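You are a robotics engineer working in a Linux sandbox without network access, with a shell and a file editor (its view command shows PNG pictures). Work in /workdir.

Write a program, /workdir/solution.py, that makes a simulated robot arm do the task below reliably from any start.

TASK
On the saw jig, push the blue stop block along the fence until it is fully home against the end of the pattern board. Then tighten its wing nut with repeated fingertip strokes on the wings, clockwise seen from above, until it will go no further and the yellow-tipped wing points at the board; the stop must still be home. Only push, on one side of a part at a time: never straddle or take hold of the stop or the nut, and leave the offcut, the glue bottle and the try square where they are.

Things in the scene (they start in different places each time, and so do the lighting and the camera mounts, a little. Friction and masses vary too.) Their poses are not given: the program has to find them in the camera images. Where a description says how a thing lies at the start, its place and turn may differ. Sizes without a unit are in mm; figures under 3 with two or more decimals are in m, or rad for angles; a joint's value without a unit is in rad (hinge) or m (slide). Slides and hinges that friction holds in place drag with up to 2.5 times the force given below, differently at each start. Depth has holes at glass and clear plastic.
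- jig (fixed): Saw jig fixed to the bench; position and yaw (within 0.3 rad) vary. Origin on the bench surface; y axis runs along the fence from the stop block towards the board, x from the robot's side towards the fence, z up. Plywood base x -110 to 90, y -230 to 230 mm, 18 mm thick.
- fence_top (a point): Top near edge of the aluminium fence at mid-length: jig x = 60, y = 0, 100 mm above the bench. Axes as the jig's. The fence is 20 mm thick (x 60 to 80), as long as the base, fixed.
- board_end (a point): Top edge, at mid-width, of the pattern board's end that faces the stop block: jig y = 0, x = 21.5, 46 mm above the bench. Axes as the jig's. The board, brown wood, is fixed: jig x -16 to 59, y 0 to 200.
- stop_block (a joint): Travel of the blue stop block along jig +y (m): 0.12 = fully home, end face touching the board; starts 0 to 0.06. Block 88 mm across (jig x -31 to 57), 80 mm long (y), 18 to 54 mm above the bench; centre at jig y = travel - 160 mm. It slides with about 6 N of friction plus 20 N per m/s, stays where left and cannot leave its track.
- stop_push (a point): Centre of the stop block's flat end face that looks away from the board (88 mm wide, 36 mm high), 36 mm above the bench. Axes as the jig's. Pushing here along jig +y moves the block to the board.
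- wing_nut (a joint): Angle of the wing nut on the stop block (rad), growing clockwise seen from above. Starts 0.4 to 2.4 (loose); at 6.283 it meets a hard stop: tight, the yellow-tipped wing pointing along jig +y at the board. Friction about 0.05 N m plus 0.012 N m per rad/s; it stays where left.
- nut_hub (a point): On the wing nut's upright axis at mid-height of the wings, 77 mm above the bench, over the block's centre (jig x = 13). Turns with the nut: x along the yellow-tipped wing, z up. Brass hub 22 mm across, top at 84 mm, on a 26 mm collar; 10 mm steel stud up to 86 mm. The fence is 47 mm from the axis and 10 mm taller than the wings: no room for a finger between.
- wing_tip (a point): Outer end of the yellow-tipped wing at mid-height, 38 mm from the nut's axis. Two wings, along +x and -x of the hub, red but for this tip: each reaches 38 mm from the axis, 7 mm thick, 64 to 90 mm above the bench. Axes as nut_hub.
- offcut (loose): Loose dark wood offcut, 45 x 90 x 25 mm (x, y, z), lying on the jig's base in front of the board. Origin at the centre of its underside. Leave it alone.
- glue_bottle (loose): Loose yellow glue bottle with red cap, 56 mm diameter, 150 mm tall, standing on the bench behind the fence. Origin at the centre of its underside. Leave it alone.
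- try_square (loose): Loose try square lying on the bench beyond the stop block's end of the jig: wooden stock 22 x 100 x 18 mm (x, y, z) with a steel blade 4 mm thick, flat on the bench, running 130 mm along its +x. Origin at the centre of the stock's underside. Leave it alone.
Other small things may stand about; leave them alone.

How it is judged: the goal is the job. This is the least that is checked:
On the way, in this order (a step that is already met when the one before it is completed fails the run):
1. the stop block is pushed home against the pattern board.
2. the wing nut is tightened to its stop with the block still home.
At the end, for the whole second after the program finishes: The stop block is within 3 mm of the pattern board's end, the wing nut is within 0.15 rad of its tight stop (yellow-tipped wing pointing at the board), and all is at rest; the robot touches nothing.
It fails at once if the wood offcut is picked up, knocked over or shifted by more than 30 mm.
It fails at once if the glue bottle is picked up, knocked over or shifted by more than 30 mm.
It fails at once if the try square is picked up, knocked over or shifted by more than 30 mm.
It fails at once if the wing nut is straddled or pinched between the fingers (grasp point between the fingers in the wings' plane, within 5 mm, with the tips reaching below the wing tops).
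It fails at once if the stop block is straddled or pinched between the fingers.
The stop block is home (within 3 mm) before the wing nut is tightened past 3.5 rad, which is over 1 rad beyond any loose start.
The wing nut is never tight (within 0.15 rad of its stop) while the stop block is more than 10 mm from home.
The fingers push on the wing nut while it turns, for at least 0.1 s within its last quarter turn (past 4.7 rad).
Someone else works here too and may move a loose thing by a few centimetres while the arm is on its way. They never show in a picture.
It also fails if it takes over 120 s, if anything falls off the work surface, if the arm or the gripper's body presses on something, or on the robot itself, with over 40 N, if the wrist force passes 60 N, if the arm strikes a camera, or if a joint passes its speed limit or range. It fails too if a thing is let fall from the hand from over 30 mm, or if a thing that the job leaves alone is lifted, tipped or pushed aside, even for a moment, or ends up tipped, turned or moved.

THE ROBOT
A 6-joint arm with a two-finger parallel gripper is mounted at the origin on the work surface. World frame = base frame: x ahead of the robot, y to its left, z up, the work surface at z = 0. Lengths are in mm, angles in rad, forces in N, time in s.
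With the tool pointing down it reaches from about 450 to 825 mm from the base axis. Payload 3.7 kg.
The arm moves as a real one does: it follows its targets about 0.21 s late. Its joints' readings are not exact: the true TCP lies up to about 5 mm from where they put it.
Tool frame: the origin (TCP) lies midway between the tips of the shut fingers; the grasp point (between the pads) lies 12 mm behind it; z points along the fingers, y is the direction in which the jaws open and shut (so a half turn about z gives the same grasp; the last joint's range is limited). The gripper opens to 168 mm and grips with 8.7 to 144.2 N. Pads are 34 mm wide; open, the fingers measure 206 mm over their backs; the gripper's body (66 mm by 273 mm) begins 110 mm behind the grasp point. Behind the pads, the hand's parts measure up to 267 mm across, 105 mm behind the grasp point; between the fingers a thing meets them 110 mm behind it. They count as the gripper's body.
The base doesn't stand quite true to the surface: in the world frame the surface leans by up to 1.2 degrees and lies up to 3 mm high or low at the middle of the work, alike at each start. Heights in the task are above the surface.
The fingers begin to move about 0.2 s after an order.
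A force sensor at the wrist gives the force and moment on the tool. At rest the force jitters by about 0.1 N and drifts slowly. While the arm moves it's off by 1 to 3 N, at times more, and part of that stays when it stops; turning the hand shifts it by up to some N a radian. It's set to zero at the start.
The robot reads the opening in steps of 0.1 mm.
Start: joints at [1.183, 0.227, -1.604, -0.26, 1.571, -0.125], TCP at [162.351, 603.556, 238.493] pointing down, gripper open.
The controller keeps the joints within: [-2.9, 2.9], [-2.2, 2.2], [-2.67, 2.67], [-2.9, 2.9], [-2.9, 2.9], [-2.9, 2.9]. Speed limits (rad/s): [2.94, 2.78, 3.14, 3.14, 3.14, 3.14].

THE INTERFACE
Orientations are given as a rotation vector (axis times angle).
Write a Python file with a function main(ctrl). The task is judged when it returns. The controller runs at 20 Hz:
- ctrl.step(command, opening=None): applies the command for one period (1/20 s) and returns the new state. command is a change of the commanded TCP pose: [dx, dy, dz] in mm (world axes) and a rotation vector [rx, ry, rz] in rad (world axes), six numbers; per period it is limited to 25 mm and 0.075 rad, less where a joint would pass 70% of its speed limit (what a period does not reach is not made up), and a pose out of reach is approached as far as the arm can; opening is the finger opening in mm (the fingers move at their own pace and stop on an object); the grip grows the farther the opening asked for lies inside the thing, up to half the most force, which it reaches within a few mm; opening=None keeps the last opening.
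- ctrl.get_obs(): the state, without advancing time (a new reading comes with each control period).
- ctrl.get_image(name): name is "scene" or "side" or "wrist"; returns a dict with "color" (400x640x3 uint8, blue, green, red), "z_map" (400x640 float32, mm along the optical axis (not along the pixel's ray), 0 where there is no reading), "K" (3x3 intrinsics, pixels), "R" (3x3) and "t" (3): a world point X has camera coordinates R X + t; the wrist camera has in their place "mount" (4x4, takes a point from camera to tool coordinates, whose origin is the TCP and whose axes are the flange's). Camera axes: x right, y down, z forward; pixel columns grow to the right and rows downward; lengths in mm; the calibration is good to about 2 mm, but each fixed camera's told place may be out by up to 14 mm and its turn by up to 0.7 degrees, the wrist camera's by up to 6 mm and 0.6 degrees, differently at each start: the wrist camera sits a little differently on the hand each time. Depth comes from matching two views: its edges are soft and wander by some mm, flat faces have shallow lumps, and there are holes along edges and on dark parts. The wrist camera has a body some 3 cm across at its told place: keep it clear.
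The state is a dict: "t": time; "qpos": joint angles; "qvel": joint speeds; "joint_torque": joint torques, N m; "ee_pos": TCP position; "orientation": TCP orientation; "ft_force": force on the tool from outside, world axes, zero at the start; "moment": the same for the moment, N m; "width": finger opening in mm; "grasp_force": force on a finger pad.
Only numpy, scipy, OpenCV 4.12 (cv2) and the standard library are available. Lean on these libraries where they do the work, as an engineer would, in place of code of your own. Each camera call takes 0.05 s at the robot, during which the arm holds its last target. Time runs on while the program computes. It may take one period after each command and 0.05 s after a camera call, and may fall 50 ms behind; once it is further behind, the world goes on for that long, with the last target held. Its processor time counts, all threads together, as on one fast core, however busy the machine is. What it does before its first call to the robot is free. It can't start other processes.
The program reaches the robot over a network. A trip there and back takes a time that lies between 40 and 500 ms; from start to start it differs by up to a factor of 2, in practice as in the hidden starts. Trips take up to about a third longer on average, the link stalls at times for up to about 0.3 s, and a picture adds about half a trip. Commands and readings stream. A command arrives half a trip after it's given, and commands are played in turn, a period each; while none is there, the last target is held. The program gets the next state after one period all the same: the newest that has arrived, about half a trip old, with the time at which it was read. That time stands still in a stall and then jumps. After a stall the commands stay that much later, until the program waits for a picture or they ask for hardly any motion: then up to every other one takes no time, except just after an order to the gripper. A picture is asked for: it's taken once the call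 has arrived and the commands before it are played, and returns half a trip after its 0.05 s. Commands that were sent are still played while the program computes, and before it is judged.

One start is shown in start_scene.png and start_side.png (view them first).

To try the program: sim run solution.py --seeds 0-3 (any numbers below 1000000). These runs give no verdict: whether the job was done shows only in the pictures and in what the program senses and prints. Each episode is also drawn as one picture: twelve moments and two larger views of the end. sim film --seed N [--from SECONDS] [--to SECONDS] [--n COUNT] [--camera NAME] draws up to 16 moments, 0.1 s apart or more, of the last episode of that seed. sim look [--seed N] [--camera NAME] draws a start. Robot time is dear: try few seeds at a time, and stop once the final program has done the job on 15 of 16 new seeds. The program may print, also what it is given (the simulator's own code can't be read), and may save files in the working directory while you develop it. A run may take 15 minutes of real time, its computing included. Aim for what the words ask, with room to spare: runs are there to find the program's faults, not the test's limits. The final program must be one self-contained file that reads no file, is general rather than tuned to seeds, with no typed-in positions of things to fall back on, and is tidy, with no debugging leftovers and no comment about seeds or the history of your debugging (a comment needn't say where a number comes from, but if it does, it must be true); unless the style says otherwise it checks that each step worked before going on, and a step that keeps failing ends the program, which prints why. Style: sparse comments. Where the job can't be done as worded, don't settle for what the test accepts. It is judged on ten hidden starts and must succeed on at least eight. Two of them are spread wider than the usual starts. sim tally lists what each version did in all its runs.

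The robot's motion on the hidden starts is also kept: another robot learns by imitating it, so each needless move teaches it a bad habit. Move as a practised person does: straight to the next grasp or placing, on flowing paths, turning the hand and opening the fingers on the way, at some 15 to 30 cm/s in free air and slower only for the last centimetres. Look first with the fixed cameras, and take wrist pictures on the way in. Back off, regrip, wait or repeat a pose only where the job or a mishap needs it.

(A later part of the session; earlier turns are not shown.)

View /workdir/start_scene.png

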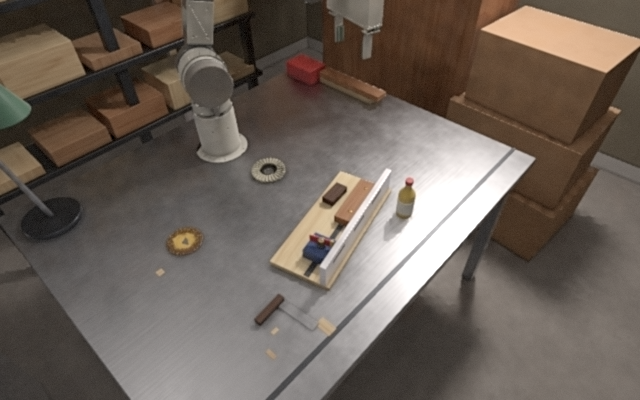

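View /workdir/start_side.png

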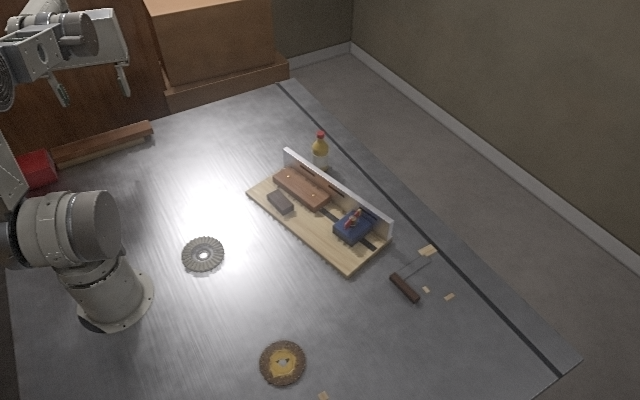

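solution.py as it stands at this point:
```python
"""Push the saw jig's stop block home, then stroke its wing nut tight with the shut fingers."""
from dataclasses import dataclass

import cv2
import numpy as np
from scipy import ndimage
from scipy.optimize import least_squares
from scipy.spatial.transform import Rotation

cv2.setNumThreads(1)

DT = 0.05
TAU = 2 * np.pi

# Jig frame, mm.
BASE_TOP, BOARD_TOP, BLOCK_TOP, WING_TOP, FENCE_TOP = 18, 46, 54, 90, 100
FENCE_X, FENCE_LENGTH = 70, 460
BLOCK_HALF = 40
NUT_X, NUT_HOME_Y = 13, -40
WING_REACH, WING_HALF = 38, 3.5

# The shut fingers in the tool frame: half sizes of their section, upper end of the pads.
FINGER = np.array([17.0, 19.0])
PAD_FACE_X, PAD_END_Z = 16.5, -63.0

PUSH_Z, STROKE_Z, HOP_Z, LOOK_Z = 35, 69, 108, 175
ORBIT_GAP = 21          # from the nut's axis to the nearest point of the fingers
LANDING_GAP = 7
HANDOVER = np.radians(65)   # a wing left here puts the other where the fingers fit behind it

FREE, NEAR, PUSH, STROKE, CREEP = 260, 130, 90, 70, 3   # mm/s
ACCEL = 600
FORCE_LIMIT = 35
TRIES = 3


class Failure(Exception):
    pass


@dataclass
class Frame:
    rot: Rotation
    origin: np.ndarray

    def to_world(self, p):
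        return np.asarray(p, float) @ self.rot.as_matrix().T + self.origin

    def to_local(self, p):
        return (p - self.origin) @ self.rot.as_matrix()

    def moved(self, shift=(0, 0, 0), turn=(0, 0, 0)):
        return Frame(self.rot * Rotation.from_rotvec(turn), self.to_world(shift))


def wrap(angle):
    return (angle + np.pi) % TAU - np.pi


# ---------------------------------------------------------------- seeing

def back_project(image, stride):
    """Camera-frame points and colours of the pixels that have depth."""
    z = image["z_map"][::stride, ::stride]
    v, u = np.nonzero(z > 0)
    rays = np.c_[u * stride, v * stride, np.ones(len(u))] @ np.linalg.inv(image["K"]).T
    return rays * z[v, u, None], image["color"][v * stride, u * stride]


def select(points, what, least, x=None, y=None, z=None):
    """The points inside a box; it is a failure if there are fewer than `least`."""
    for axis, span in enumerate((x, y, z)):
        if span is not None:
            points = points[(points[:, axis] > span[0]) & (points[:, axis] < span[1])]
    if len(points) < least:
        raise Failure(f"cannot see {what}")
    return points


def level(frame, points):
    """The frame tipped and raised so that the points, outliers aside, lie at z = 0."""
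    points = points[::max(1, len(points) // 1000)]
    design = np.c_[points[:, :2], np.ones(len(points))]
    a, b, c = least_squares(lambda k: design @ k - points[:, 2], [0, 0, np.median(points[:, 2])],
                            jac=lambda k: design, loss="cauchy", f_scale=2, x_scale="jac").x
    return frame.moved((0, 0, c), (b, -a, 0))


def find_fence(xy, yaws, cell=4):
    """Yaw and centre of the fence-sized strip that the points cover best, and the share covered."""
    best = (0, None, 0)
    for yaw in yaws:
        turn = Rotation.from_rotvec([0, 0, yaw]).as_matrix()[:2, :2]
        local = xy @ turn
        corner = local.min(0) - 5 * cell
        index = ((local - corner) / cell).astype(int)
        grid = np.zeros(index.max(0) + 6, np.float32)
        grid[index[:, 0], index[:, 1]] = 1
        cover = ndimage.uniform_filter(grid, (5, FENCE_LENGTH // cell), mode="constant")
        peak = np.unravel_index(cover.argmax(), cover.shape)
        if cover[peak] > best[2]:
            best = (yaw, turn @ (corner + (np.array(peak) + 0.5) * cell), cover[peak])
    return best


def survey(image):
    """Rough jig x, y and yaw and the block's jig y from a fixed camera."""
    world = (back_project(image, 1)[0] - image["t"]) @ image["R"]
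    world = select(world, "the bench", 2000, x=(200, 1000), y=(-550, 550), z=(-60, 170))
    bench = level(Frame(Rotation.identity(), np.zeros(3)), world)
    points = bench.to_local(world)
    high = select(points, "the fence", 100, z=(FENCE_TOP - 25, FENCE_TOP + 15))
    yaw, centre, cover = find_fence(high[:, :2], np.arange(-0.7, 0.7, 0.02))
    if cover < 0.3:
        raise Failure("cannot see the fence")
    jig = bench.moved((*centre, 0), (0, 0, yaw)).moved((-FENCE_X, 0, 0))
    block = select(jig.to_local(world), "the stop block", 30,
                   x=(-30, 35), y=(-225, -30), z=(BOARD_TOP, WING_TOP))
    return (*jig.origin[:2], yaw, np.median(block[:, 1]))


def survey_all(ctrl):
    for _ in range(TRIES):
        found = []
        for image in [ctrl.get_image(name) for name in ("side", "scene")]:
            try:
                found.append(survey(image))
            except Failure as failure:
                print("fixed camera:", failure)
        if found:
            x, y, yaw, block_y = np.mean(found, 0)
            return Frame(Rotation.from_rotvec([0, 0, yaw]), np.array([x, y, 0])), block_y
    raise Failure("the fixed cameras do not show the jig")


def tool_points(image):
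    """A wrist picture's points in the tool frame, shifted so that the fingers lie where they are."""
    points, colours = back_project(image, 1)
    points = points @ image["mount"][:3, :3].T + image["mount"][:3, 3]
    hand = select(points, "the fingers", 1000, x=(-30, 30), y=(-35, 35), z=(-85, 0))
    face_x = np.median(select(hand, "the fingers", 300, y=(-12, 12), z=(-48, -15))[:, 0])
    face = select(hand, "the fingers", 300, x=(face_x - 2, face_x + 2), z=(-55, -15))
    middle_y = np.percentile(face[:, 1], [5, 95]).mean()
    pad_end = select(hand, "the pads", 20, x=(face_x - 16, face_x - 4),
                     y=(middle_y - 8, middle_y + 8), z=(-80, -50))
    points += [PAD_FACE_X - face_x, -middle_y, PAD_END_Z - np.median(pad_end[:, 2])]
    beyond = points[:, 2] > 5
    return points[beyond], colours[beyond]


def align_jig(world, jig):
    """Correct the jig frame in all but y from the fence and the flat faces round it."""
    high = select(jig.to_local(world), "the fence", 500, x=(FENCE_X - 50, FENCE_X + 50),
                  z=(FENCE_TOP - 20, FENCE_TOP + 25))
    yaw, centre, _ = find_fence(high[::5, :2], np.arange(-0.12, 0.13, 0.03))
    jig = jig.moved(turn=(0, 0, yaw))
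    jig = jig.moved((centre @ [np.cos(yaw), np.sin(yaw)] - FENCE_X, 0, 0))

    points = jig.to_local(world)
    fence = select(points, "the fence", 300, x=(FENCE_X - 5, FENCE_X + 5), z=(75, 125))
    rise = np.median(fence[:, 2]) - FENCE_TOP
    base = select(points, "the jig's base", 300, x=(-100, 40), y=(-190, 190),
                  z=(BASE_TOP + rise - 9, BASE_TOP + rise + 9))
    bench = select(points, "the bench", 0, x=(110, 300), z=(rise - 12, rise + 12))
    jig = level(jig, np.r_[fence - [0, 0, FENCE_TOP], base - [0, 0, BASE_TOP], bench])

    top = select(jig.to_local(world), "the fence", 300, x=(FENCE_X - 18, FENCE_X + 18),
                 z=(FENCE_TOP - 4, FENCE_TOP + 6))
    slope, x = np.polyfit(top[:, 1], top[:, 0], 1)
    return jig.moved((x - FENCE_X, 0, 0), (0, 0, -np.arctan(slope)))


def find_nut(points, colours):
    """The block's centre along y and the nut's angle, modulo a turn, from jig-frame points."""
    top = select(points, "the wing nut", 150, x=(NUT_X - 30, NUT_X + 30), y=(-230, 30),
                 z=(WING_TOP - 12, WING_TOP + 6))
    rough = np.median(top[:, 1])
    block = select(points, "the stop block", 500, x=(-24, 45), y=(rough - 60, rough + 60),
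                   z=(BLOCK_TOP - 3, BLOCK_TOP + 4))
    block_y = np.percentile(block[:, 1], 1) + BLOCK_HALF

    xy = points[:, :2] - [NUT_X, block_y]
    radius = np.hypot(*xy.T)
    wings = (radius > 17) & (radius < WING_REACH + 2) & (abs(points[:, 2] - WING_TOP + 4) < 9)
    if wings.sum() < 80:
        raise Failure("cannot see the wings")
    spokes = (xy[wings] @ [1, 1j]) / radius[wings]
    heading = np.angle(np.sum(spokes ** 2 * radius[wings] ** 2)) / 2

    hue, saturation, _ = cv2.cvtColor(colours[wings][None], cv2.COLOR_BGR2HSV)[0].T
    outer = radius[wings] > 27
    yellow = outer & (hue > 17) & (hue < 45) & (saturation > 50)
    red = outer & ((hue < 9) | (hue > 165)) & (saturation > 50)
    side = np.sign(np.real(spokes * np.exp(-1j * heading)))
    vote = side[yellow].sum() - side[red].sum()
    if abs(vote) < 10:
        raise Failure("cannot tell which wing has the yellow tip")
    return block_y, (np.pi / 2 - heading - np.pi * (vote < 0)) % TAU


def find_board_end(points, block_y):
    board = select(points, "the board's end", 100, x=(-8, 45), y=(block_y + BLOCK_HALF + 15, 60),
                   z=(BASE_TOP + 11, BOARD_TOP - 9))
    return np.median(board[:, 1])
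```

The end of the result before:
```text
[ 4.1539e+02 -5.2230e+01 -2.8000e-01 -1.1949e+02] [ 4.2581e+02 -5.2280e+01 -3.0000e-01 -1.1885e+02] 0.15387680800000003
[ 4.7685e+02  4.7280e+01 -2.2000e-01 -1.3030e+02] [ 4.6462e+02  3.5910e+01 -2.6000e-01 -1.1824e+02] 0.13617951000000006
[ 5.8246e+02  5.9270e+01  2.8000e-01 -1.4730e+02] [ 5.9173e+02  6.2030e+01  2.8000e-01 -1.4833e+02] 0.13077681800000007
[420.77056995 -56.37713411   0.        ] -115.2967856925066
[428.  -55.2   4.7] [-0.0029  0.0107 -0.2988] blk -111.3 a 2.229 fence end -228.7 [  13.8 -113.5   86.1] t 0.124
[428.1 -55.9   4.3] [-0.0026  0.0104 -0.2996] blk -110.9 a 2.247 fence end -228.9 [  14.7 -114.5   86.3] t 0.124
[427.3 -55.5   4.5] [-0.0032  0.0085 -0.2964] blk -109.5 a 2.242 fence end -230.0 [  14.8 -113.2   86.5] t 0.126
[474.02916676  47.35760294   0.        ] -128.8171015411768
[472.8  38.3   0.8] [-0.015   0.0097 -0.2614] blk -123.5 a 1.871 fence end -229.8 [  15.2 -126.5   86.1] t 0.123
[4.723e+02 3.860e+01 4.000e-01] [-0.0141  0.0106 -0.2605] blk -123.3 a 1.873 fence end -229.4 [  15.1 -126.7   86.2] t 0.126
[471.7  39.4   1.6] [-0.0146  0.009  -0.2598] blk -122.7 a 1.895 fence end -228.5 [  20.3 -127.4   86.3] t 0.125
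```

```bash
cd /workdir; cat > ov.py <<'E'
import pickle,glob
from solution import *
def overlay(im,tool,j,b,a,size=(620,420)):
    raw=back_project(im,1)[0]@im['mount'][:3,:3].T+im['mount'][:3,3];P,c=tool_points(im)
    k=np.argmax(raw[:,2]);off=P[np.argmax(P[:,2])]-raw[k]
    def pr(p):
        q=(tool.to_local(j.to_world(p))-off-im['mount'][:3,3])@im['mount'][:3,:3];q=q@im['K'].T;return q[:,:2]/q[:,2:]
    c0=pr([[13,b+20,70]])[0];S=2.4;x0=c0-np.array(size)/2/S
    I=cv2.warpAffine(im['color'],np.array([[S,0,-x0[0]*S],[0,S,-x0[1]*S]]),size,flags=cv2.INTER_CUBIC)
    def poly(p):cv2.polylines(I,[((pr(p)-x0)*S*16).astype('i4')],True,(0,255,0),1,cv2.LINE_AA,4)
    def box(x0,x1,y0,y1,z):poly([[x0,y0,z],[x1,y0,z],[x1,y1,z],[x0,y1,z]])
    box(60,80,-230,100,100);box(-31,57,b-40,b+40,54);box(-16,59,0,100,46)
    t=np.linspace(0,TAU,20);poly(np.c_[13+5*np.cos(t),b+5*np.sin(t),86+0*t])
    d=np.array([np.sin(a),np.cos(a),0]);n=np.array([d[1],-d[0],0]);poly([np.array([13,b,90])+d*u+n*v for u,v in((8,3.5),(38,3.5),(38,-3.5),(8,-3.5))])
    cv2.putText(I,'b %.1f a %.2f off %s'%(b,a,off.round(1)),(5,20),0,.6,(255,255,0),2)
    return I
if __name__=='__main__':
  rows=[]
  for f in sorted(glob.glob('d/p1_*')):
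    D=pickle.load(open(f,'rb'))
    class C: get_image=staticmethod(D.get)
    j0,by=survey_all(C);r=[]
    for i in range(3):
        im=D['w%d'%i];o=D['o%d'%i];P,c=tool_points(im);T=Frame(Rotation.from_rotvec(o['orientation']),o['ee_pos'])
        W=T.to_world(P)
        j=align_jig(W,j0);L=j.to_local(W);b,a=find_nut(L,c);e=find_board_end(L,b);j=j.moved((0,e,0))
        r+=[overlay(im,T,j,b-e,a)]
    rows+=[np.hstack(r)]
  cv2.imwrite('a.png',np.vstack(rows))
E
python3 ov.py
```

View /workdir/a.png

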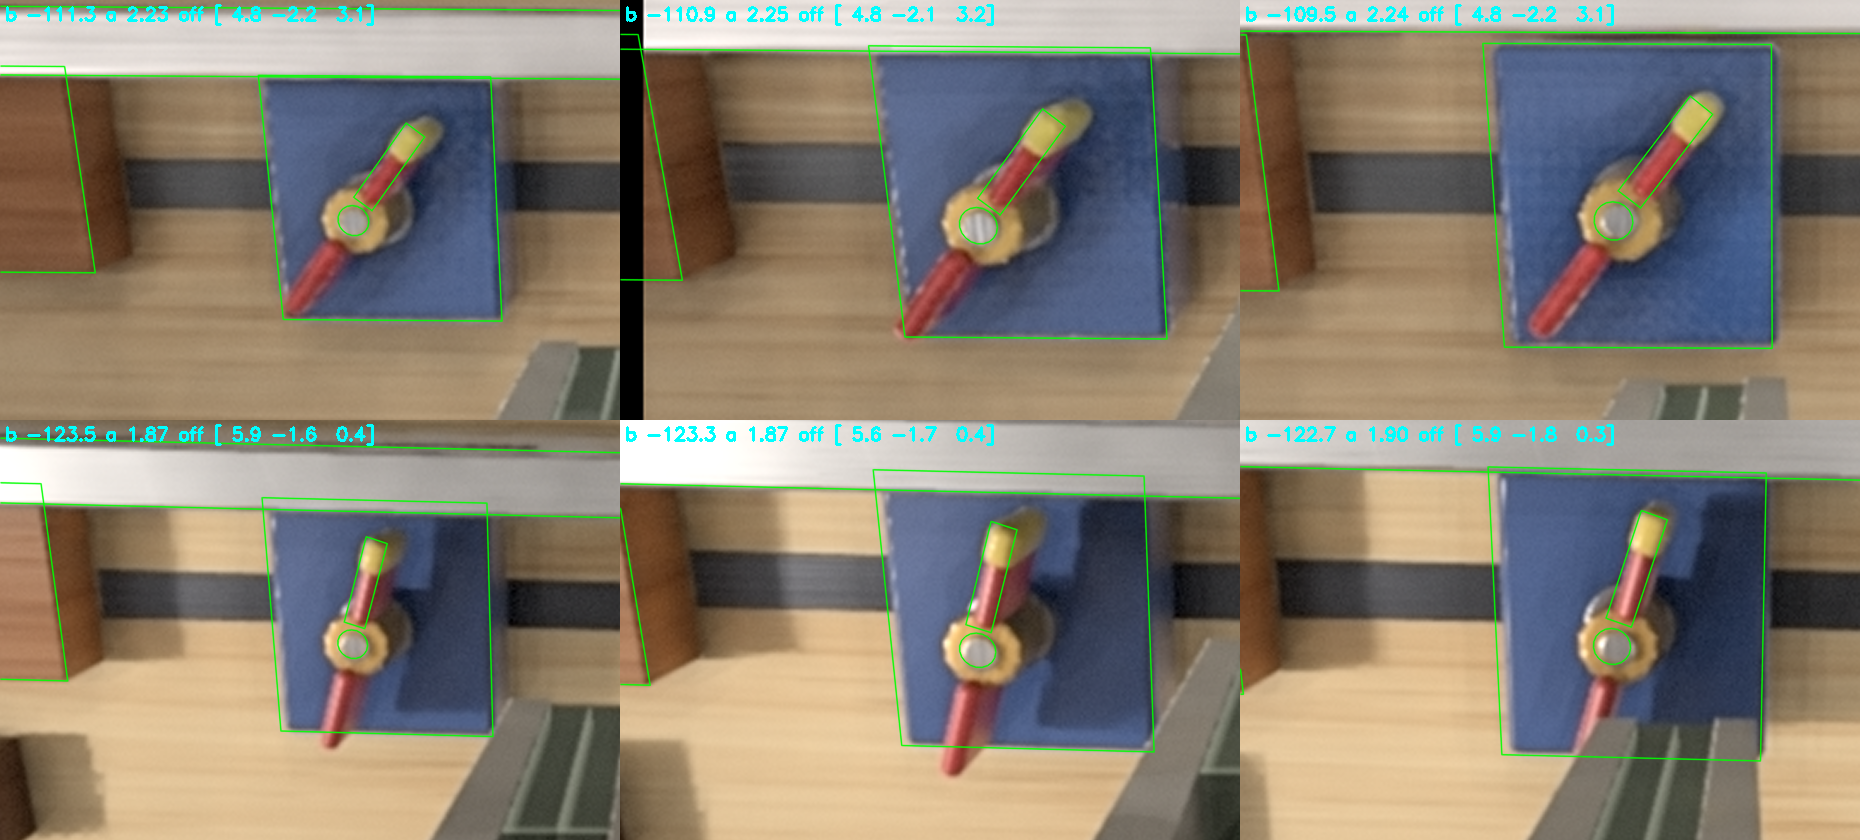

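```bash
cd /workdir; python3 - <<'E'
s=open('solution.py').read()
s=s.replace("block_y = np.percentile(block[:, 1], 1) + BLOCK_HALF","block_y = np.percentile(block[:, 1], [2, 98]).mean()")
s=s.replace("""    beyond = points[:, 2] > 5
    return points[beyond], colours[beyond]""","""    scene = points[:, 2] > np.where(points[:, 0] < 30, 5, -50)
    return points[scene], colours[scene]""")
s+='''

# ---------------------------------------------------------------- moving

def rounded(start, legs):
    """Dense points and speed limits along legs (end point, speed, rounding of the corner there)."""
    corners = np.array([start] + [leg[0] for leg in legs], float)
    lengths = np.maximum(np.linalg.norm(np.diff(corners, axis=0), axis=1), 1e-6)
    points, speeds = [corners[0]], [legs[0][1]]
    for i, (_, speed, rounding) in enumerate(legs):
        corner = corners[i + 1]
        if i + 1 == len(legs):
            bend = corner[None]
        else:
            cut = min(rounding, lengths[i] / 2, lengths[i + 1] / 2)
            t = np.linspace(0, 1, int(2 * cut) + 2)[:, None]
            bend = (corner + (1 - t) ** 2 * (corners[i] - corner) * cut / lengths[i]
                    + t ** 2 * (corners[i + 2] - corner) * cut / lengths[i + 1])
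        points.extend(bend)
        speeds.extend([speed] * len(bend))
    along = np.r_[0, np.cumsum(np.linalg.norm(np.diff(points, axis=0), axis=1))]
    s = np.linspace(0, along[-1], int(along[-1]) + 3)
    dense = np.stack([np.interp(s, along, axis) for axis in np.transpose(points)], 1)
    return s, dense, np.array(speeds, float)[np.searchsorted(along, s)]


def timed(start, legs):
    """One point per control period along the rounded legs, from rest to rest."""
    s, points, limit = rounded(start, legs)
    ds = max(s[1], 1e-6)
    bend = np.linalg.norm(np.diff(points, 2, axis=0), axis=1) / ds ** 2
    bend = ndimage.uniform_filter1d(bend, 3)
    speed2 = np.r_[0, np.minimum(limit[1:-1] ** 2, ACCEL / (bend + 1e-6)), 0]
    gain = 2 * ACCEL * s
    speed2 = np.minimum.accumulate(speed2 - gain) + gain
    speed2 = np.minimum.accumulate((speed2 + gain)[::-1])[::-1] - gain
    speed = np.sqrt(np.maximum(speed2, 1e-6))
    time = np.r_[0, np.cumsum(2 * ds / (speed[1:] + speed[:-1]))]
    ticks = np.linspace(0, time[-1], int(time[-1] / DT) + 2)[1:]
    return np.stack([np.interp(ticks, time, axis) for axis in points.T], 1)


class Arm:
    """Streams TCP targets and watches the wrist force."""

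    def __init__(self, ctrl):
        self.ctrl = ctrl
        self.obs = ctrl.step(np.zeros(6), opening=0)
        self.target = self.pose()

    def pose(self):
        return Frame(Rotation.from_rotvec(self.obs["orientation"]), np.array(self.obs["ee_pos"]))

    def step(self, position, rot=None):
        rot = self.target.rot if rot is None else rot
        turn = (rot * self.target.rot.inv()).as_rotvec()
        self.obs = self.ctrl.step(np.r_[position - self.target.origin, turn])
        self.target = Frame(rot, position)

    def glide(self, legs, rot=None, turn_share=1.0, guarded=True):
        """Follow world legs, turning the hand to `rot` over the first `turn_share` of the time."""
        path = timed(self.target.origin, legs)
        first = self.target.rot
        turn = np.zeros(3) if rot is None else (rot * first.inv()).as_rotvec()
        for i, position in enumerate(path, 1):
            u = min(1, i / len(path) / turn_share)
            self.step(position, Rotation.from_rotvec(turn * u * u * (3 - 2 * u)) * first)
            if guarded and np.linalg.norm(self.obs["ft_force"]) > FORCE_LIMIT:
                raise Failure("the hand ran into something")

    def press(self, direction, force, reach):
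        """Creep along `direction` until the part pushes back with `force`; False if it never does."""
        start = self.target.origin
        for i in range(1, int((reach / CREEP + 1) / DT)):
            self.step(start + direction * min(reach, CREEP * DT * i))
            if -np.dot(self.obs["ft_force"], direction) > force:
                return True
        return False

    def look(self):
        """World points and colours from the wrist camera, taken once the arm is still."""
        for _ in range(3):
            self.step(self.target.origin)
        for _ in range(TRIES):
            image = self.ctrl.get_image("wrist")
            self.obs = self.ctrl.get_obs()
            if np.abs(self.obs["qvel"]).max() < 0.05:
                break
        points, colours = tool_points(image)
        return self.pose().to_world(points), colours


def orbit():
    """TCP path about the nut's axis, clockwise on the robot's side, at ORBIT_GAP from it."""
    arcs = [[[FINGER[0] + 7, -FINGER[1] - ORBIT_GAP]]]
    for sign, first in (((-1, -1), 1.5 * np.pi), ((-1, 1), np.pi)):
        angles = first - np.linspace(0, np.pi / 2, 20)
        arcs.append(FINGER * sign + ORBIT_GAP * np.c_[np.cos(angles), np.sin(angles)])
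    corners = np.concatenate(arcs + [[[0, FINGER[1] + ORBIT_GAP]]])
    along = np.r_[0, np.cumsum(np.linalg.norm(np.diff(corners, axis=0), axis=1))]
    s = np.arange(0, along[-1], 0.5)
    return np.stack([np.interp(s, along, axis) for axis in corners.T], 1)


def wing_headings(path, gap):
    """At each point of the path, the heading of a wing that is `gap` ahead of the fingers."""
    t = np.linspace(-1, 1, 41)
    outline = np.r_[t + 1j, t - 1j, 1 + 1j * t, -1 + 1j * t]
    rim = (path @ [1, 1j])[:, None] + outline.real * FINGER[0] + 1j * outline.imag * FINGER[1]
    heading = np.angle(rim) % TAU - np.arcsin((WING_HALF + gap) / abs(rim))
    return np.where(abs(rim) < WING_REACH + gap, heading, np.inf).min(1)


ORBIT = orbit()
PUSHED_TO = wing_headings(ORBIT, 0)
CLEAR_OF = wing_headings(ORBIT, LANDING_GAP)


# ---------------------------------------------------------------- the job

class Job:
    def __init__(self, ctrl):
        self.ctrl = ctrl
        self.arm = Arm(ctrl)
        self.jig, self.block_y = survey_all(ctrl)
        self.angle = 0.0
        # Close to the base the elbow runs out of travel, unless the hand leans outwards.
        nearest = np.linalg.norm(self.jig.to_world([NUT_X - 38, NUT_HOME_Y - 20, 0]))
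        self.lean = np.clip((420 - nearest) / 300, 0, 0.25)

    def hand_rot(self):
        return self.jig.rot * Rotation.from_euler("xy", [np.pi, self.lean])

    def here(self):
        return self.jig.to_local(self.arm.target.origin)

    def glide(self, legs, **options):
        self.arm.glide([(self.jig.to_world(p), *rest) for p, *rest in legs], **options)

    def approach(self):
        """Swing round the base to above the block's rear, then measure the jig from there."""
        start = self.arm.target.origin
        goal = self.jig.to_world([-5 - 200 * self.lean, max(self.block_y - 60, -205), LOOK_Z])
        a, b = start[:2] @ [1, 1j], goal[:2] @ [1, 1j]
        u = np.linspace(0, 1, 25)[1:]
        arc = a * (b / a) ** u
        height = start[2] + (goal[2] - start[2]) * u ** 3
        self.arm.glide([(p, FREE, 50) for p in np.c_[arc.real, arc.imag, height]], self.hand_rot())
        retry(self.measure_jig)

    def measure_jig(self):
        world, colours = self.arm.look()
        jig = align_jig(world, self.jig)
        points = jig.to_local(world)
        block_y, self.angle = find_nut(points, colours)
        board_y = find_board_end(points, block_y)
        self.jig, self.block_y = jig.moved((0, board_y, 0)), block_y - board_y

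    def measure_parts(self):
        world, colours = self.arm.look()
        self.block_y, angle = find_nut(self.jig.to_local(world), colours)
        self.angle += (angle - self.angle + 0.3) % TAU - 0.3

    def push_block(self):
        """Come down behind the block and push it until the board stops it."""
        behind = self.block_y - BLOCK_HALF - FINGER[1] - 13
        home = NUT_HOME_Y - BLOCK_HALF - FINGER[1]
        x = NUT_X - 30 * self.lean
        self.glide([((x, behind, HOP_Z + 15), FREE, 40), ((x, behind, PUSH_Z), NEAR, 10),
                    ((x, home - 2.5, PUSH_Z), PUSH, 0)], rot=self.hand_rot(), turn_share=0.3)
        if not self.arm.press(self.jig.rot.apply([0, 1, 0]), BLOCK_FORCE, 9):
            raise Failure("the stop block did not come up against the board")
        self.block_y = NUT_HOME_Y

    def stroke(self):
        """Drive the wing on the robot's side round; True if that ended against the nut's stop."""
        last = self.angle > np.pi + 0.25
        heading = (2.5 * np.pi if last else 1.5 * np.pi) - self.angle
        path = np.c_[ORBIT + [NUT_X - 15 * self.lean, self.block_y], np.full(len(ORBIT), STROKE_Z)]
        first = max(np.argmax(CLEAR_OF < heading) - 1, 0)
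        end = np.argmax(PUSHED_TO < (np.pi / 2 + 0.12 if last else HANDOVER))

        x, y, z = self.here()
        if z < BLOCK_TOP:
            first = min(first, np.argmax(ORBIT[:, 1] > -FINGER[1] - 0.7 * ORBIT_GAP))
            self.glide([((x, y - 4, z), NEAR, 0)], guarded=False)
            legs = [((path[first, 0], y - 7, STROKE_Z), NEAR, 8), (path[first], NEAR, 6)]
        else:
            legs = [((*path[first, :2], HOP_Z + 4), FREE, 14), (path[first], NEAR, 5)]
        self.glide(legs + [(p, STROKE, 3) for p in path[end:first + 12:-8][::-1]])
        tight = last and self.arm.press(self.jig.rot.apply([1, 0, 0]), NUT_FORCE, 9)
        self.withdraw((-6, 0))
        return tight

    def withdraw(self, back):
        x, y, z = self.here()
        x, y = x + back[0], y + back[1]
        self.glide([((x, y, z + 2), NEAR, 4), ((x, y, max(z, HOP_Z + 8)), FREE, 0)], guarded=False)

    def run(self):
        self.approach()
        self.push_block()
        self.stroke()
        self.measure_parts()
        print(self.block_y, self.angle)
        print(self.stroke())
        self.measure_parts()
        print(self.block_y, self.angle)


def retry(action):
    for _ in range(TRIES - 1):
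        try:
            return action()
        except Failure as failure:
            print("trying again:", failure)
    return action()


def main(ctrl):
    try:
        Job(ctrl).run()
    except Failure as failure:
        print("stopped:", failure)
'''
s=s.replace("FORCE_LIMIT = 35","BLOCK_FORCE, NUT_FORCE, FORCE_LIMIT = 20, 10, 35")
open('solution.py','w').write(s)
E
cat > tail.py <<'E'

import pickle as _pk, time as _tm
_main = main
def main(ctrl):
    L={'steps':[],'imgs':[],'job':None,'ev':[]}
    J={}
    class C:
        def step(s,c,opening=None):
            o=ctrl.step(c,opening); L['steps'].append((np.array(c),o)); return o
        def get_obs(s): return ctrl.get_obs()
        def get_image(s,n):
            im=ctrl.get_image(n); L['imgs'].append((n,im,ctrl.get_obs(),len(L['steps']))); return im
    for nm in ('measure_jig','measure_parts','push_block','stroke'):
        def w(f,nm=nm):
            def g(self,*a,**k):
                r=f(self,*a,**k); L['ev'].append((nm,len(L['steps']),len(L['imgs']),self.jig.rot.as_rotvec(),self.jig.origin,self.block_y,self.angle,self.lean))
                print('  %s t=%.1f blk %.1f ang %.3f lean %.2f'%(nm,self.arm.obs['t'],self.block_y,self.angle,self.lean), r if r is not None else '', self.jig.origin.round(0) if nm=='measure_jig' else ''); return r
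            return g
        setattr(Job,nm,w(getattr(Job,nm)))
    try: _main(C())
    finally: _pk.dump(L,open('d/r_%d.pkl'%(_tm.time()*1000),'wb'))
E
python3 - <<'E'
from solution import *
for i in range(0,len(ORBIT),10):print(ORBIT[i].round(1),np.degrees([PUSHED_TO[i],CLEAR_OF[i]]).round(0))
E
```

```text
[ 24. -40.] [275. 260.]
[ 19. -40.] [266. 246.]
[ 14. -40.] [252. 232.]
[  9. -40.] [240. 221.]
[  4. -40.] [230. 213.]
[ -1. -40.] [222. 207.]
[ -6. -40.] [216. 203.]
[-11. -40.] [211. 199.]
[-16. -40.] [209. 197.]
[-21.  -39.6] [208. 194.]
[-25.7 -38.1] [205. 192.]
[-30.  -35.5] [201. 188.]
[-33.5 -32. ] [195. 183.]
[-36.1 -27.7] [188. 174.]
[-37.6 -23. ] [181. 161.]
[-38. -18.] [168. 147.]
[-38. -13.] [155. 135.]
[-38.  -8.] [144. 126.]
[-38.  -3.] [135. 119.]
[-38.   2.] [128. 114.]
[-38.   7.] [123. 111.]
[-38.  12.] [119. 108.]
[-38.  17.] [119. 106.]
[-37.8  22. ] [118. 104.]
[-36.5  26.8] [116. 102.]
[-34.1  31.2] [112.  99.]
[-30.7  34.9] [106.  94.]
[-26.6  37.7] [99. 87.]
[-21.9  39.4] [92. 74.]
[-17.  40.] [80. 60.]
[-12.  40.] [67. 47.]
[-7. 40.] [56. 38.]
[-2. 40.] [47. 30.]
```

```bash
cd /workdir; cat solution.py tail.py > dbg.py; sim run dbg.py --seeds 1; cat > pl.py <<'E'
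import pickle,glob,sys
from solution import *
f=sorted(glob.glob('d/r_*'))[int(sys.argv[1])];L=pickle.load(open(f,'rb'))
e=L['ev'][0];j=Frame(Rotation.from_rotvec(e[3]),e[4])
c=np.cumsum([s[0][:3] for s in L['steps']],0)+L['steps'][0][1]['ee_pos']
np.set_printoptions(suppress=True,linewidth=200,formatter={'float':'{:7.1f}'.format})
for i,(cm,o) in enumerate(L['steps']):
    if i>=e[1]-8:print(i,'%.2f'%o['t'],j.to_local(c[i]),j.to_local(o['ee_pos']),j.rot.inv().apply(o['ft_force']),'%.2f'%o['qpos'][2])
E
python3 pl.py -1
```

```text
seed 1: ran (14.93 s, 0.12 s of it while the program computed)
  peaks (forces smoothed over 0.04 s; joint_speed as a share of its limit): {'wrist_N': 17.33, 'joint_speed': 0.16}
  printed:
      measure_jig t=6.6 blk -142.4 ang 1.250 lean 0.00  [589.  67.   1.]
    stopped: the stop block did not come up against the board
seed 1 drawn, picture: /workdir/pics/film_6_1.png
1 run
80 5.47 [   -4.5  -198.4   176.0] [   46.8   -27.9   207.0] [   -0.5    -0.0     0.1] -1.60
81 5.52 [   -6.5  -203.1   175.0] [   45.1   -38.4   205.6] [   -0.6     0.4     1.1] -1.60
82 5.54 [   -8.0  -206.4   174.3] [   44.0   -44.7   204.8] [    0.5    -0.3     1.0] -1.60
83 5.59 [   -8.8  -208.3   173.9] [   41.7   -57.3   203.0] [    0.3     0.8    -0.3] -1.60
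84 5.66 [   -9.2  -209.1   173.8] [   38.1   -74.0   200.6] [    0.2    -0.2    -0.3] -1.60
85 5.71 [   -9.2  -209.1   173.8] [   35.2   -86.5   198.7] [   -1.2     0.1    -1.7] -1.61
86 5.76 [   -9.2  -209.1   173.8] [   32.0   -98.9   196.8] [   -0.8     1.0    -0.4] -1.61
87 5.81 [   -9.2  -209.1   173.8] [   28.5  -111.2   194.8] [   -1.1     0.1    -0.4] -1.61
88 6.79 [   -8.8  -209.2   173.0] [   -8.4  -208.0   174.9] [   -0.7     0.2    -0.1] -1.63
89 6.84 [   -8.0  -209.4   171.0] [   -8.5  -208.2   174.8] [   -0.7     0.4    -0.2] -1.63
90 6.88 [   -6.5  -209.7   167.6] [   -8.6  -208.3   174.8] [   -0.5     0.3    -0.0] -1.63
91 6.88 [   -4.4  -210.2   162.8] [   -8.6  -208.3   174.8] [   -0.5     0.3    -0.0] -1.63
92 6.93 [   -1.7  -210.9   156.7] [   -8.7  -208.4   174.8] [   -0.8     0.4    -0.1] -1.63
93 7.03 [    1.6  -211.7   149.1] [   -8.8  -208.5   174.7] [   -0.5     0.2     0.0] -1.63
94 7.07 [    5.2  -212.5   140.1] [   -8.8  -208.6   174.7] [   -0.5     0.2    -0.0] -1.63
95 7.14 [    8.6  -213.3   129.4] [   -8.8  -208.6   174.7] [   -0.6     0.2     0.1] -1.63
96 7.19 [   11.0  -213.9   118.4] [   -8.8  -208.6   174.7] [   -0.7     0.3     0.1] -1.63
97 7.22 [   12.3  -214.2   108.6] [   -8.8  -208.6   174.7] [   -0.6     0.1    -0.0] -1.63
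98 7.28 [   12.9  -214.3   100.3] [   -8.8  -208.6   174.7] [   -0.6     0.1    -0.0] -1.63
99 7.33 [   13.0  -214.4    93.4] [   -8.8  -208.7   174.7] [   -0.6     0.2     0.0] -1.63
100 7.39 [   13.0  -214.4    86.9] [   -8.8  -208.7   174.7] [   -0.8     0.1     0.1] -1.63
101 7.43 [   13.0  -214.4    80.4] [   -8.7  -208.7   174.6] [   -0.7     0.3     0.4] -1.63
102 7.46 [   13.0  -214.4    73.9] [   -8.6  -208.8   174.4] [   -0.8     0.2     0.7] -1.63
103 7.51 [   13.0  -214.4    67.4] [   -8.4  -209.0   173.9] [   -1.2     0.1     1.0] -1.63
104 7.58 [   13.0  -214.4    60.9] [   -7.4  -209.5   171.4] [   -1.7     0.3     1.1] -1.63
105 7.62 [   13.0  -214.4    54.4] [   -6.4  -209.8   169.0] [   -2.1     0.4     0.9] -1.63
106 7.67 [   13.0  -214.4    48.0] [   -4.5  -210.4   165.1] [   -1.5    -0.8     1.3] -1.63
107 7.72 [   13.0  -214.2    42.8] [   -1.9  -211.1   159.8] [   -1.2    -0.2     1.9] -1.63
108 7.78 [   13.0  -213.0    39.1] [    1.0  -211.7   153.0] [   -1.2    -0.4     2.3] -1.63
109 7.83 [   13.0  -210.8    36.6] [    4.0  -212.3   144.7] [   -1.1     1.5     2.8] -1.62
110 7.88 [   13.0  -207.3    35.3] [    7.1  -212.8   133.4] [   -0.3     0.8    -0.8] -1.62
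111 7.94 [   13.0  -202.7    35.0] [    9.7  -213.3   122.0] [    0.5    -0.5     1.1] -1.62
112 7.99 [   13.0  -198.2    35.0] [   11.0  -213.5   112.5] [   -0.6     0.6     0.5] -1.63
113 8.03 [   13.0  -193.7    35.0] [   11.6  -213.5   105.1] [   -0.8     1.2    -1.1] -1.63
114 8.08 [   13.0  -189.2    35.0] [   12.1  -213.5    97.1] [   -1.0     0.6    -0.5] -1.63
115 8.13 [   13.0  -184.7    35.0] [   12.5  -213.7    90.0] [   -0.2     0.3    -0.4] -1.64
116 8.18 [   13.0  -180.2    35.0] [   12.9  -213.8    83.5] [   -0.7     0.2    -0.5] -1.64
117 8.23 [   13.0  -175.7    35.0] [   13.2  -214.0    77.1] [   -0.9     0.7    -0.5] -1.65
118 8.29 [   13.0  -171.2    35.0] [   13.4  -214.1    69.7] [   -1.4     0.8     0.9] -1.65
119 8.32 [   13.0  -166.7    35.0] [   13.5  -214.1    66.5] [   -1.3     0.1     0.1] -1.66
120 8.37 [   13.0  -162.2    35.0] [   13.5  -214.1    60.1] [   -1.0     0.3     0.5] -1.66
121 8.43 [   13.0  -157.7    35.0] [   13.3  -213.9    52.7] [   -0.4    -0.2    -0.2] -1.67
122 8.47 [   13.0  -153.2    35.0] [   12.9  -213.3    47.1] [   -0.4    -0.3    -1.7] -1.67
123 8.54 [   13.0  -148.7    35.0] [   12.4  -211.5    41.2] [   -1.0    -0.2    -1.8] -1.68
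124 8.59 [   13.0  -144.2    35.0] [   12.3  -209.2    38.4] [   -1.0    -0.2    -1.7] -1.68
125 8.64 [   13.0  -139.7    35.0] [   12.4  -206.2    37.0] [   -1.0    -0.3    -0.2] -1.69
126 8.69 [   13.0  -135.2    35.0] [   12.7  -202.5    36.3] [   -0.9    -0.4    -1.0] -1.70
127 8.74 [   13.0  -130.7    35.0] [   13.0  -198.4    36.1] [   -0.8    -0.5    -0.8] -1.70
128 8.79 [   13.0  -126.2    35.0] [   12.9  -195.5    36.5] [    4.7   -12.2    -9.8] -1.71
129 8.84 [   13.0  -121.7    35.0] [   12.7  -192.3    36.8] [    4.0   -14.0    -9.7] -1.72
130 8.88 [   13.0  -117.2    35.0] [   12.7  -189.0    36.8] [    4.1   -13.5   -10.2] -1.72
131 8.93 [   13.0  -112.7    35.0] [   12.7  -184.7    36.8] [    3.2   -12.6    -9.9] -1.73
132 8.97 [   13.0  -108.2    35.0] [   12.7  -181.1    36.8] [    2.5   -13.2    -8.5] -1.74
133 9.03 [   13.0  -104.5    35.0] [   12.7  -176.8    36.8] [    2.5   -13.4    -8.6] -1.74
134 9.08 [   13.0  -102.4    35.0] [   12.6  -171.6    36.8] [    2.4   -13.4    -8.2] -1.75
135 9.14 [   13.0  -101.5    35.0] [   12.6  -166.4    36.7] [    2.0   -12.6    -7.5] -1.76
136 9.19 [   13.0  -101.3    35.0] [   12.6  -161.9    36.7] [    2.1   -13.1    -7.2] -1.77
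137 9.24 [   13.0  -101.2    35.0] [   12.6  -157.5    36.7] [    2.1   -12.9    -7.3] -1.77
138 9.28 [   13.0  -101.0    35.0] [   12.6  -153.8    36.7] [    1.9   -12.9    -7.3] -1.78
139 9.33 [   13.0  -100.9    35.0] [   12.5  -149.3    36.7] [    1.1   -13.1    -7.2] -1.79
140 9.36 [   13.0  -100.7    35.0] [   12.5  -147.1    36.7] [    0.8   -13.4    -7.3] -1.79
141 9.38 [   13.0  -100.6    35.0] [   12.5  -144.8    36.7] [    0.2   -12.9    -7.3] -1.79
142 9.43 [   13.0  -100.4    35.0] [   12.5  -140.4    36.6] [    0.7   -12.7    -6.8] -1.80
143 9.53 [   13.0  -100.3    35.0] [   12.5  -131.4    36.6] [   -0.1   -12.6    -7.0] -1.81
144 9.58 [   13.0  -100.1    35.0] [   12.4  -127.0    36.6] [    0.1   -12.2    -5.8] -1.82
145 9.64 [   13.0  -100.0    35.0] [   12.4  -121.8    36.6] [   -0.7   -13.1    -6.7] -1.82
146 9.69 [   13.0   -99.8    35.0] [   12.4  -117.4    36.6] [    0.0   -12.6    -6.0] -1.83
147 9.74 [   13.0   -99.7    35.0] [   12.4  -113.4    36.6] [   -0.4   -12.1    -6.1] -1.83
148 9.78 [   13.0   -99.5    35.0] [   12.4  -110.5    36.6] [   -0.9   -11.8    -6.2] -1.84
149 9.83 [   13.0   -99.4    35.0] [   12.4  -107.9    36.5] [   -0.9   -11.2    -6.4] -1.84
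150 9.89 [   13.0   -99.2    35.0] [   12.4  -105.9    36.5] [   -1.4   -11.1    -6.1] -1.84
151 9.93 [   13.0   -99.1    35.0] [   12.4  -105.0    36.5] [   -1.4   -10.9    -5.8] -1.84
152 9.98 [   13.0   -98.9    35.0] [   12.4  -104.3    36.5] [   -1.5   -10.9    -5.5] -1.84
153 10.02 [   13.0   -98.8    35.0] [   12.4  -104.0    36.5] [   -1.4   -11.0    -5.4] -1.84
154 10.07 [   13.0   -98.6    35.0] [   12.3  -103.7    36.5] [   -1.1   -11.2    -5.3] -1.84
155 10.09 [   13.0   -98.5    35.0] [   12.3  -103.6    36.5] [   -1.0   -11.2    -5.2] -1.84
156 10.14 [   13.0   -98.3    35.0] [   12.3  -103.4    36.5] [   -0.9   -11.4    -5.1] -1.84
157 10.21 [   13.0   -98.2    35.0] [   12.3  -103.2    36.5] [   -0.9   -11.3    -5.1] -1.84
158 10.28 [   13.0   -98.0    35.0] [   12.3  -103.0    36.5] [   -0.9   -11.5    -5.2] -1.84
159 10.32 [   13.0   -97.9    35.0] [   12.3  -102.8    36.5] [   -0.7   -11.5    -5.2] -1.84
160 10.35 [   13.0   -97.7    35.0] [   12.3  -102.7    36.5] [   -0.9   -11.4    -5.2] -1.84
161 10.40 [   13.0   -97.6    35.0] [   12.3  -102.5    36.5] [   -0.7   -11.2    -5.3] -1.84
162 10.45 [   13.0   -97.4    35.0] [   12.3  -102.4    36.5] [   -0.8   -11.2    -5.0] -1.84
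163 10.53 [   13.0   -97.3    35.0] [   12.3  -102.2    36.5] [   -0.8   -11.3    -5.3] -1.85
164 10.59 [   13.0   -97.1    35.0] [   12.3  -102.0    36.5] [   -0.8   -11.2    -5.2] -1.85
165 10.64 [   13.0   -97.0    35.0] [   12.3  -101.9    36.5] [   -0.9   -11.4    -5.2] -1.85
166 10.69 [   13.0   -96.8    35.0] [   12.3  -101.8    36.5] [   -0.9   -11.3    -5.2] -1.85
167 10.73 [   13.0   -96.7    35.0] [   12.3  -101.6    36.5] [   -1.0   -11.2    -5.2] -1.85
168 10.78 [   13.0   -96.5    35.0] [   12.3  -101.5    36.5] [   -0.8   -11.0    -5.3] -1.85
169 10.82 [   13.0   -96.4    35.0] [   12.3  -101.4    36.5] [   -0.9   -11.1    -5.2] -1.85
170 10.87 [   13.0   -96.2    35.0] [   12.3  -101.2    36.5] [   -1.1   -11.2    -5.1] -1.85
171 10.93 [   13.0   -96.1    35.0] [   12.3  -101.0    36.5] [   -0.8   -11.3    -5.1] -1.85
172 10.98 [   13.0   -95.9    35.0] [   12.3  -100.8    36.5] [   -0.9   -11.3    -5.1] -1.85
173 11.03 [   13.0   -95.8    35.0] [   12.3  -100.6    36.5] [   -0.9   -11.2    -5.0] -1.85
174 11.07 [   13.0   -95.6    35.0] [   12.3  -100.5    36.5] [   -1.0   -11.2    -5.0] -1.85
175 11.12 [   13.0   -95.5    35.0] [   12.3  -100.4    36.5] [   -0.9   -11.2    -5.1] -1.85
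176 11.18 [   13.0   -95.3    35.0] [   12.3  -100.3    36.5] [   -1.0   -11.3    -5.0] -1.85
177 11.24 [   13.0   -95.2    35.0] [   12.3  -100.1    36.5] [   -1.0   -11.1    -5.2] -1.85
178 11.28 [   13.0   -95.0    35.0] [   12.3  -100.0    36.5] [   -1.0   -11.1    -5.2] -1.85
179 11.32 [   13.0   -94.9    35.0] [   12.3   -99.8    36.5] [   -1.0   -11.1    -5.0] -1.85
180 11.39 [   13.0   -94.7    35.0] [   12.3   -99.6    36.5] [   -0.9   -11.3    -5.2] -1.85
181 11.43 [   13.0   -94.6    35.0] [   12.3   -99.5    36.5] [   -1.3   -11.3    -5.1] -1.85
182 11.47 [   13.0   -94.4    35.0] [   12.3   -99.4    36.5] [   -0.9   -11.4    -5.1] -1.85
183 11.52 [   13.0   -94.3    35.0] [   12.3   -99.3    36.5] [   -1.0   -11.5    -5.0] -1.85
184 11.58 [   13.0   -94.1    35.0] [   12.3   -99.1    36.5] [   -1.1   -11.3    -5.0] -1.85
185 11.64 [   13.0   -94.0    35.0] [   12.3   -98.9    36.5] [   -1.1   -11.4    -5.0] -1.85
186 11.68 [   13.0   -93.8    35.0] [   12.3   -98.8    36.5] [   -1.2   -11.5    -5.1] -1.85
187 11.73 [   13.0   -93.7    35.0] [   12.3   -98.6    36.5] [   -1.2   -11.4    -5.1] -1.85
188 11.79 [   13.0   -93.5    35.0] [   12.3   -98.5    36.5] [   -1.1   -11.3    -5.1] -1.85
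189 11.83 [   13.0   -93.4    35.0] [   12.3   -98.3    36.5] [   -1.3   -11.3    -4.9] -1.85
190 11.88 [   13.0   -93.2    35.0] [   12.3   -98.2    36.5] [   -1.3   -11.2    -4.9] -1.85
191 11.94 [   13.0   -93.1    35.0] [   12.3   -98.0    36.5] [   -1.2   -11.4    -4.9] -1.85
192 11.99 [   13.0   -92.9    35.0] [   12.3   -97.9    36.5] [   -1.1   -11.6    -4.9] -1.85
193 12.04 [   13.0   -92.8    35.0] [   12.3   -97.7    36.5] [   -1.1   -11.5    -5.0] -1.85
194 12.08 [   13.0   -92.6    35.0] [   12.3   -97.6    36.5] [   -1.2   -11.4    -5.1] -1.85
195 12.13 [   13.0   -92.5    35.0] [   12.3   -97.4    36.5] [   -1.4   -11.4    -5.0] -1.85
196 12.17 [   13.0   -92.5    35.0] [   12.3   -97.3    36.5] [   -1.3   -11.3    -5.0] -1.85
197 12.22 [   13.0   -92.5    35.0] [   12.3   -97.2    36.5] [   -1.2   -11.3    -4.8] -1.85
198 12.23 [   13.0   -92.5    35.0] [   12.3   -97.1    36.5] [   -1.4   -11.2    -4.9] -1.85
199 12.28 [   13.0   -92.5    35.0] [   12.3   -97.0    36.5] [   -1.3   -11.3    -5.0] -1.85
200 12.36 [   13.0   -92.5    35.0] [   12.3   -96.8    36.5] [   -1.3   -11.3    -4.8] -1.85
201 12.40 [   13.0   -92.5    35.0] [   12.3   -96.6    36.5] [   -1.4   -11.5    -4.7] -1.85
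202 12.43 [   13.0   -92.5    35.0] [   12.3   -96.5    36.5] [   -1.5   -11.5    -4.7] -1.85
203 12.53 [   13.0   -92.5    35.0] [   12.3   -96.3    36.5] [   -1.5   -11.3    -4.6] -1.85
204 12.58 [   13.0   -92.5    35.0] [   12.3   -96.1    36.5] [   -1.4   -11.2    -4.7] -1.85
205 12.63 [   13.0   -92.5    35.0] [   12.3   -95.9    36.5] [   -1.5   -11.2    -4.4] -1.85
206 12.68 [   13.0   -92.5    35.0] [   12.3   -95.8    36.5] [   -1.3   -11.7    -4.8] -1.85
207 12.73 [   13.0   -92.5    35.0] [   12.3   -95.8    36.5] [   -0.4   -13.6    -6.4] -1.85
208 12.78 [   13.0   -92.5    35.0] [   12.3   -95.8    36.5] [    0.3   -14.0    -7.2] -1.85
209 12.84 [   13.0   -92.5    35.0] [   12.3   -95.8    36.5] [    0.8   -14.3    -7.6] -1.85
210 12.88 [   13.0   -92.5    35.0] [   12.3   -95.8    36.5] [    1.0   -14.6    -7.7] -1.85
211 12.93 [   13.0   -92.5    35.0] [   12.3   -95.8    36.5] [    1.1   -14.6    -7.9] -1.85
212 12.99 [   13.0   -92.5    35.0] [   12.3   -95.8    36.5] [    1.3   -14.8    -8.0] -1.85
213 13.03 [   13.0   -92.5    35.0] [   12.3   -95.8    36.5] [    1.3   -14.8    -8.0] -1.85
214 13.07 [   13.0   -92.5    35.0] [   12.3   -95.8    36.5] [    1.3   -14.9    -8.0] -1.85
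```

View /workdir/pics/film_6_1.png

```bash
cd /workdir; cat > pv.py <<'E'
import pickle,glob,sys
from ov import *
rows=[]
for f in sorted(glob.glob('d/r_*'))[-int(sys.argv[1]):]:
    L=pickle.load(open(f,'rb'));r=[]
    for e in L['ev']:
        if e[0][:4]!='meas':continue
        n,im,o,_=L['imgs'][e[2]-1]
        r+=[overlay(im,Frame(Rotation.from_rotvec(o['orientation']),o['ee_pos']),Frame(Rotation.from_rotvec(e[3]),e[4]),e[5],e[6])]
    r=(r[:2]+r[2:][-1:]+[np.zeros((420,620,3),'u1')]*3)[:3];rows+=[np.hstack(r)]
cv2.imwrite('a.png',np.vstack(rows))
E
python3 pv.py 1; python3 - <<'E'
import pickle,glob
L=pickle.load(open(sorted(glob.glob('d/r_*'))[-1],'rb'))
for i in (100,127,128,135,180,214):o=L['steps'][i][1];print(i,o['width'],o['grasp_force'],o['moment'].round(2),o['orientation'].round(4))
print([(n,o['t'],abs(o['qvel']).max()) for n,_,o,_ in L['imgs']])
E
```

View /workdir/a.png

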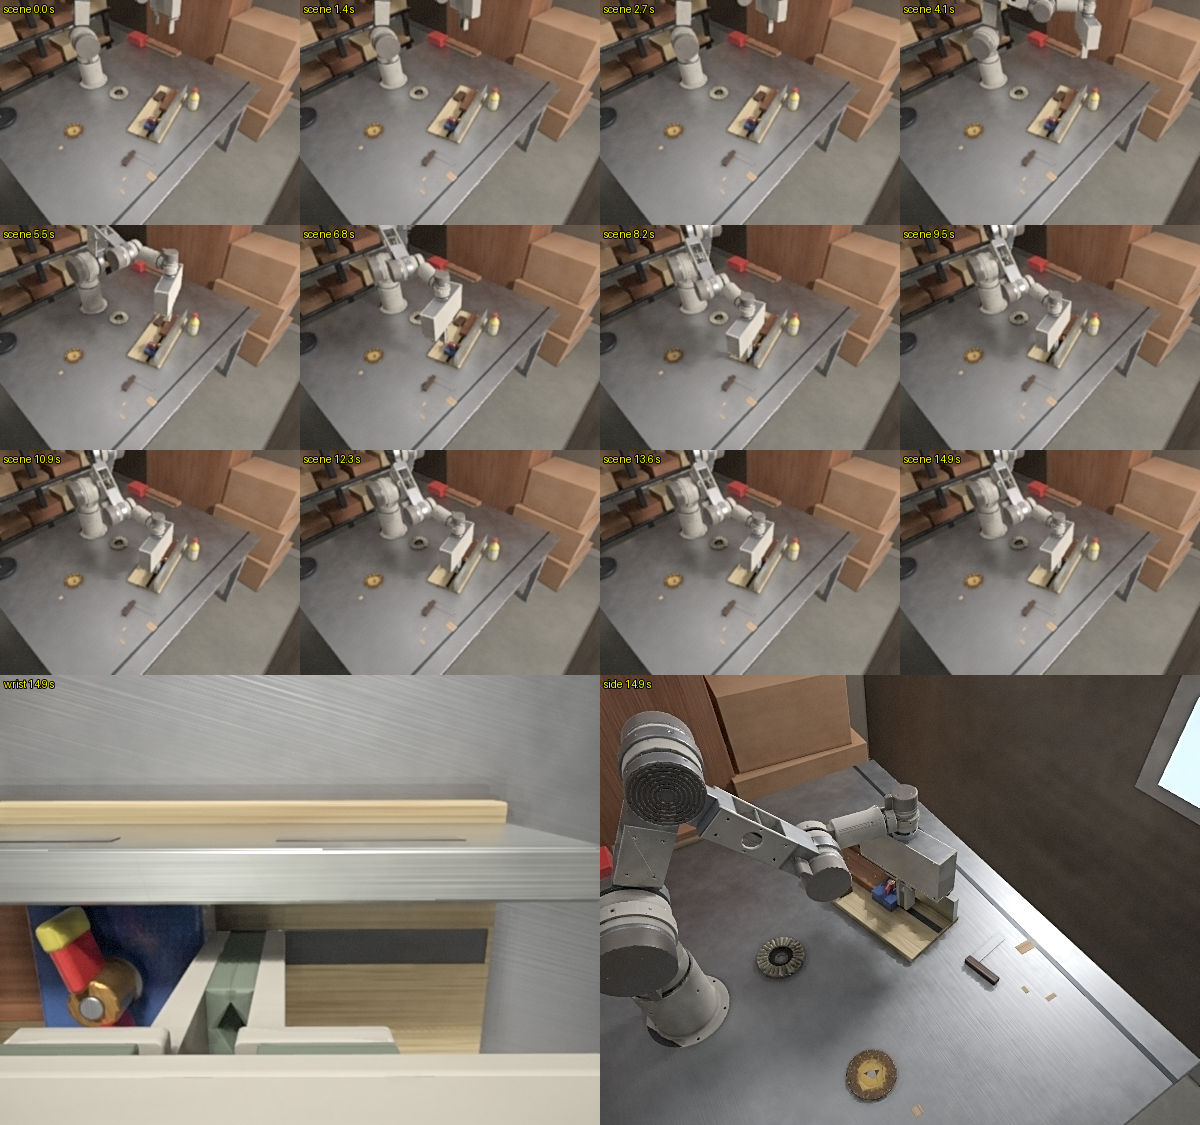

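```text
100 0.438 0.0 [-0.01 -0.01  0.01] [-3.1129e+00 -4.2290e-01 -3.1000e-03]
127 0.438 0.0 [-0.03 -0.05 -0.  ] [ 3.1112  0.4068 -0.0202]
128 0.438 6.123553405823259 [-3.01 -2.23 -0.08] [ 3.1068  0.406  -0.02  ]
135 0.438 6.373271267439122 [-3.26 -1.67 -0.02] [ 3.1032  0.4043 -0.0192]
180 0.438 5.557998857193525 [-2.98 -0.72  0.03] [ 3.102   0.4047 -0.0199]
214 0.438 7.342107942582317 [-3.8  -1.63  0.01] [ 3.1012  0.4037 -0.0198]
[('side', 0.575, np.float64(0.003772773009891204)), ('scene', 1.425, np.float64(0.0018440992139745294)), ('wrist', 6.6333, np.float64(0.005361119600317992))]
```

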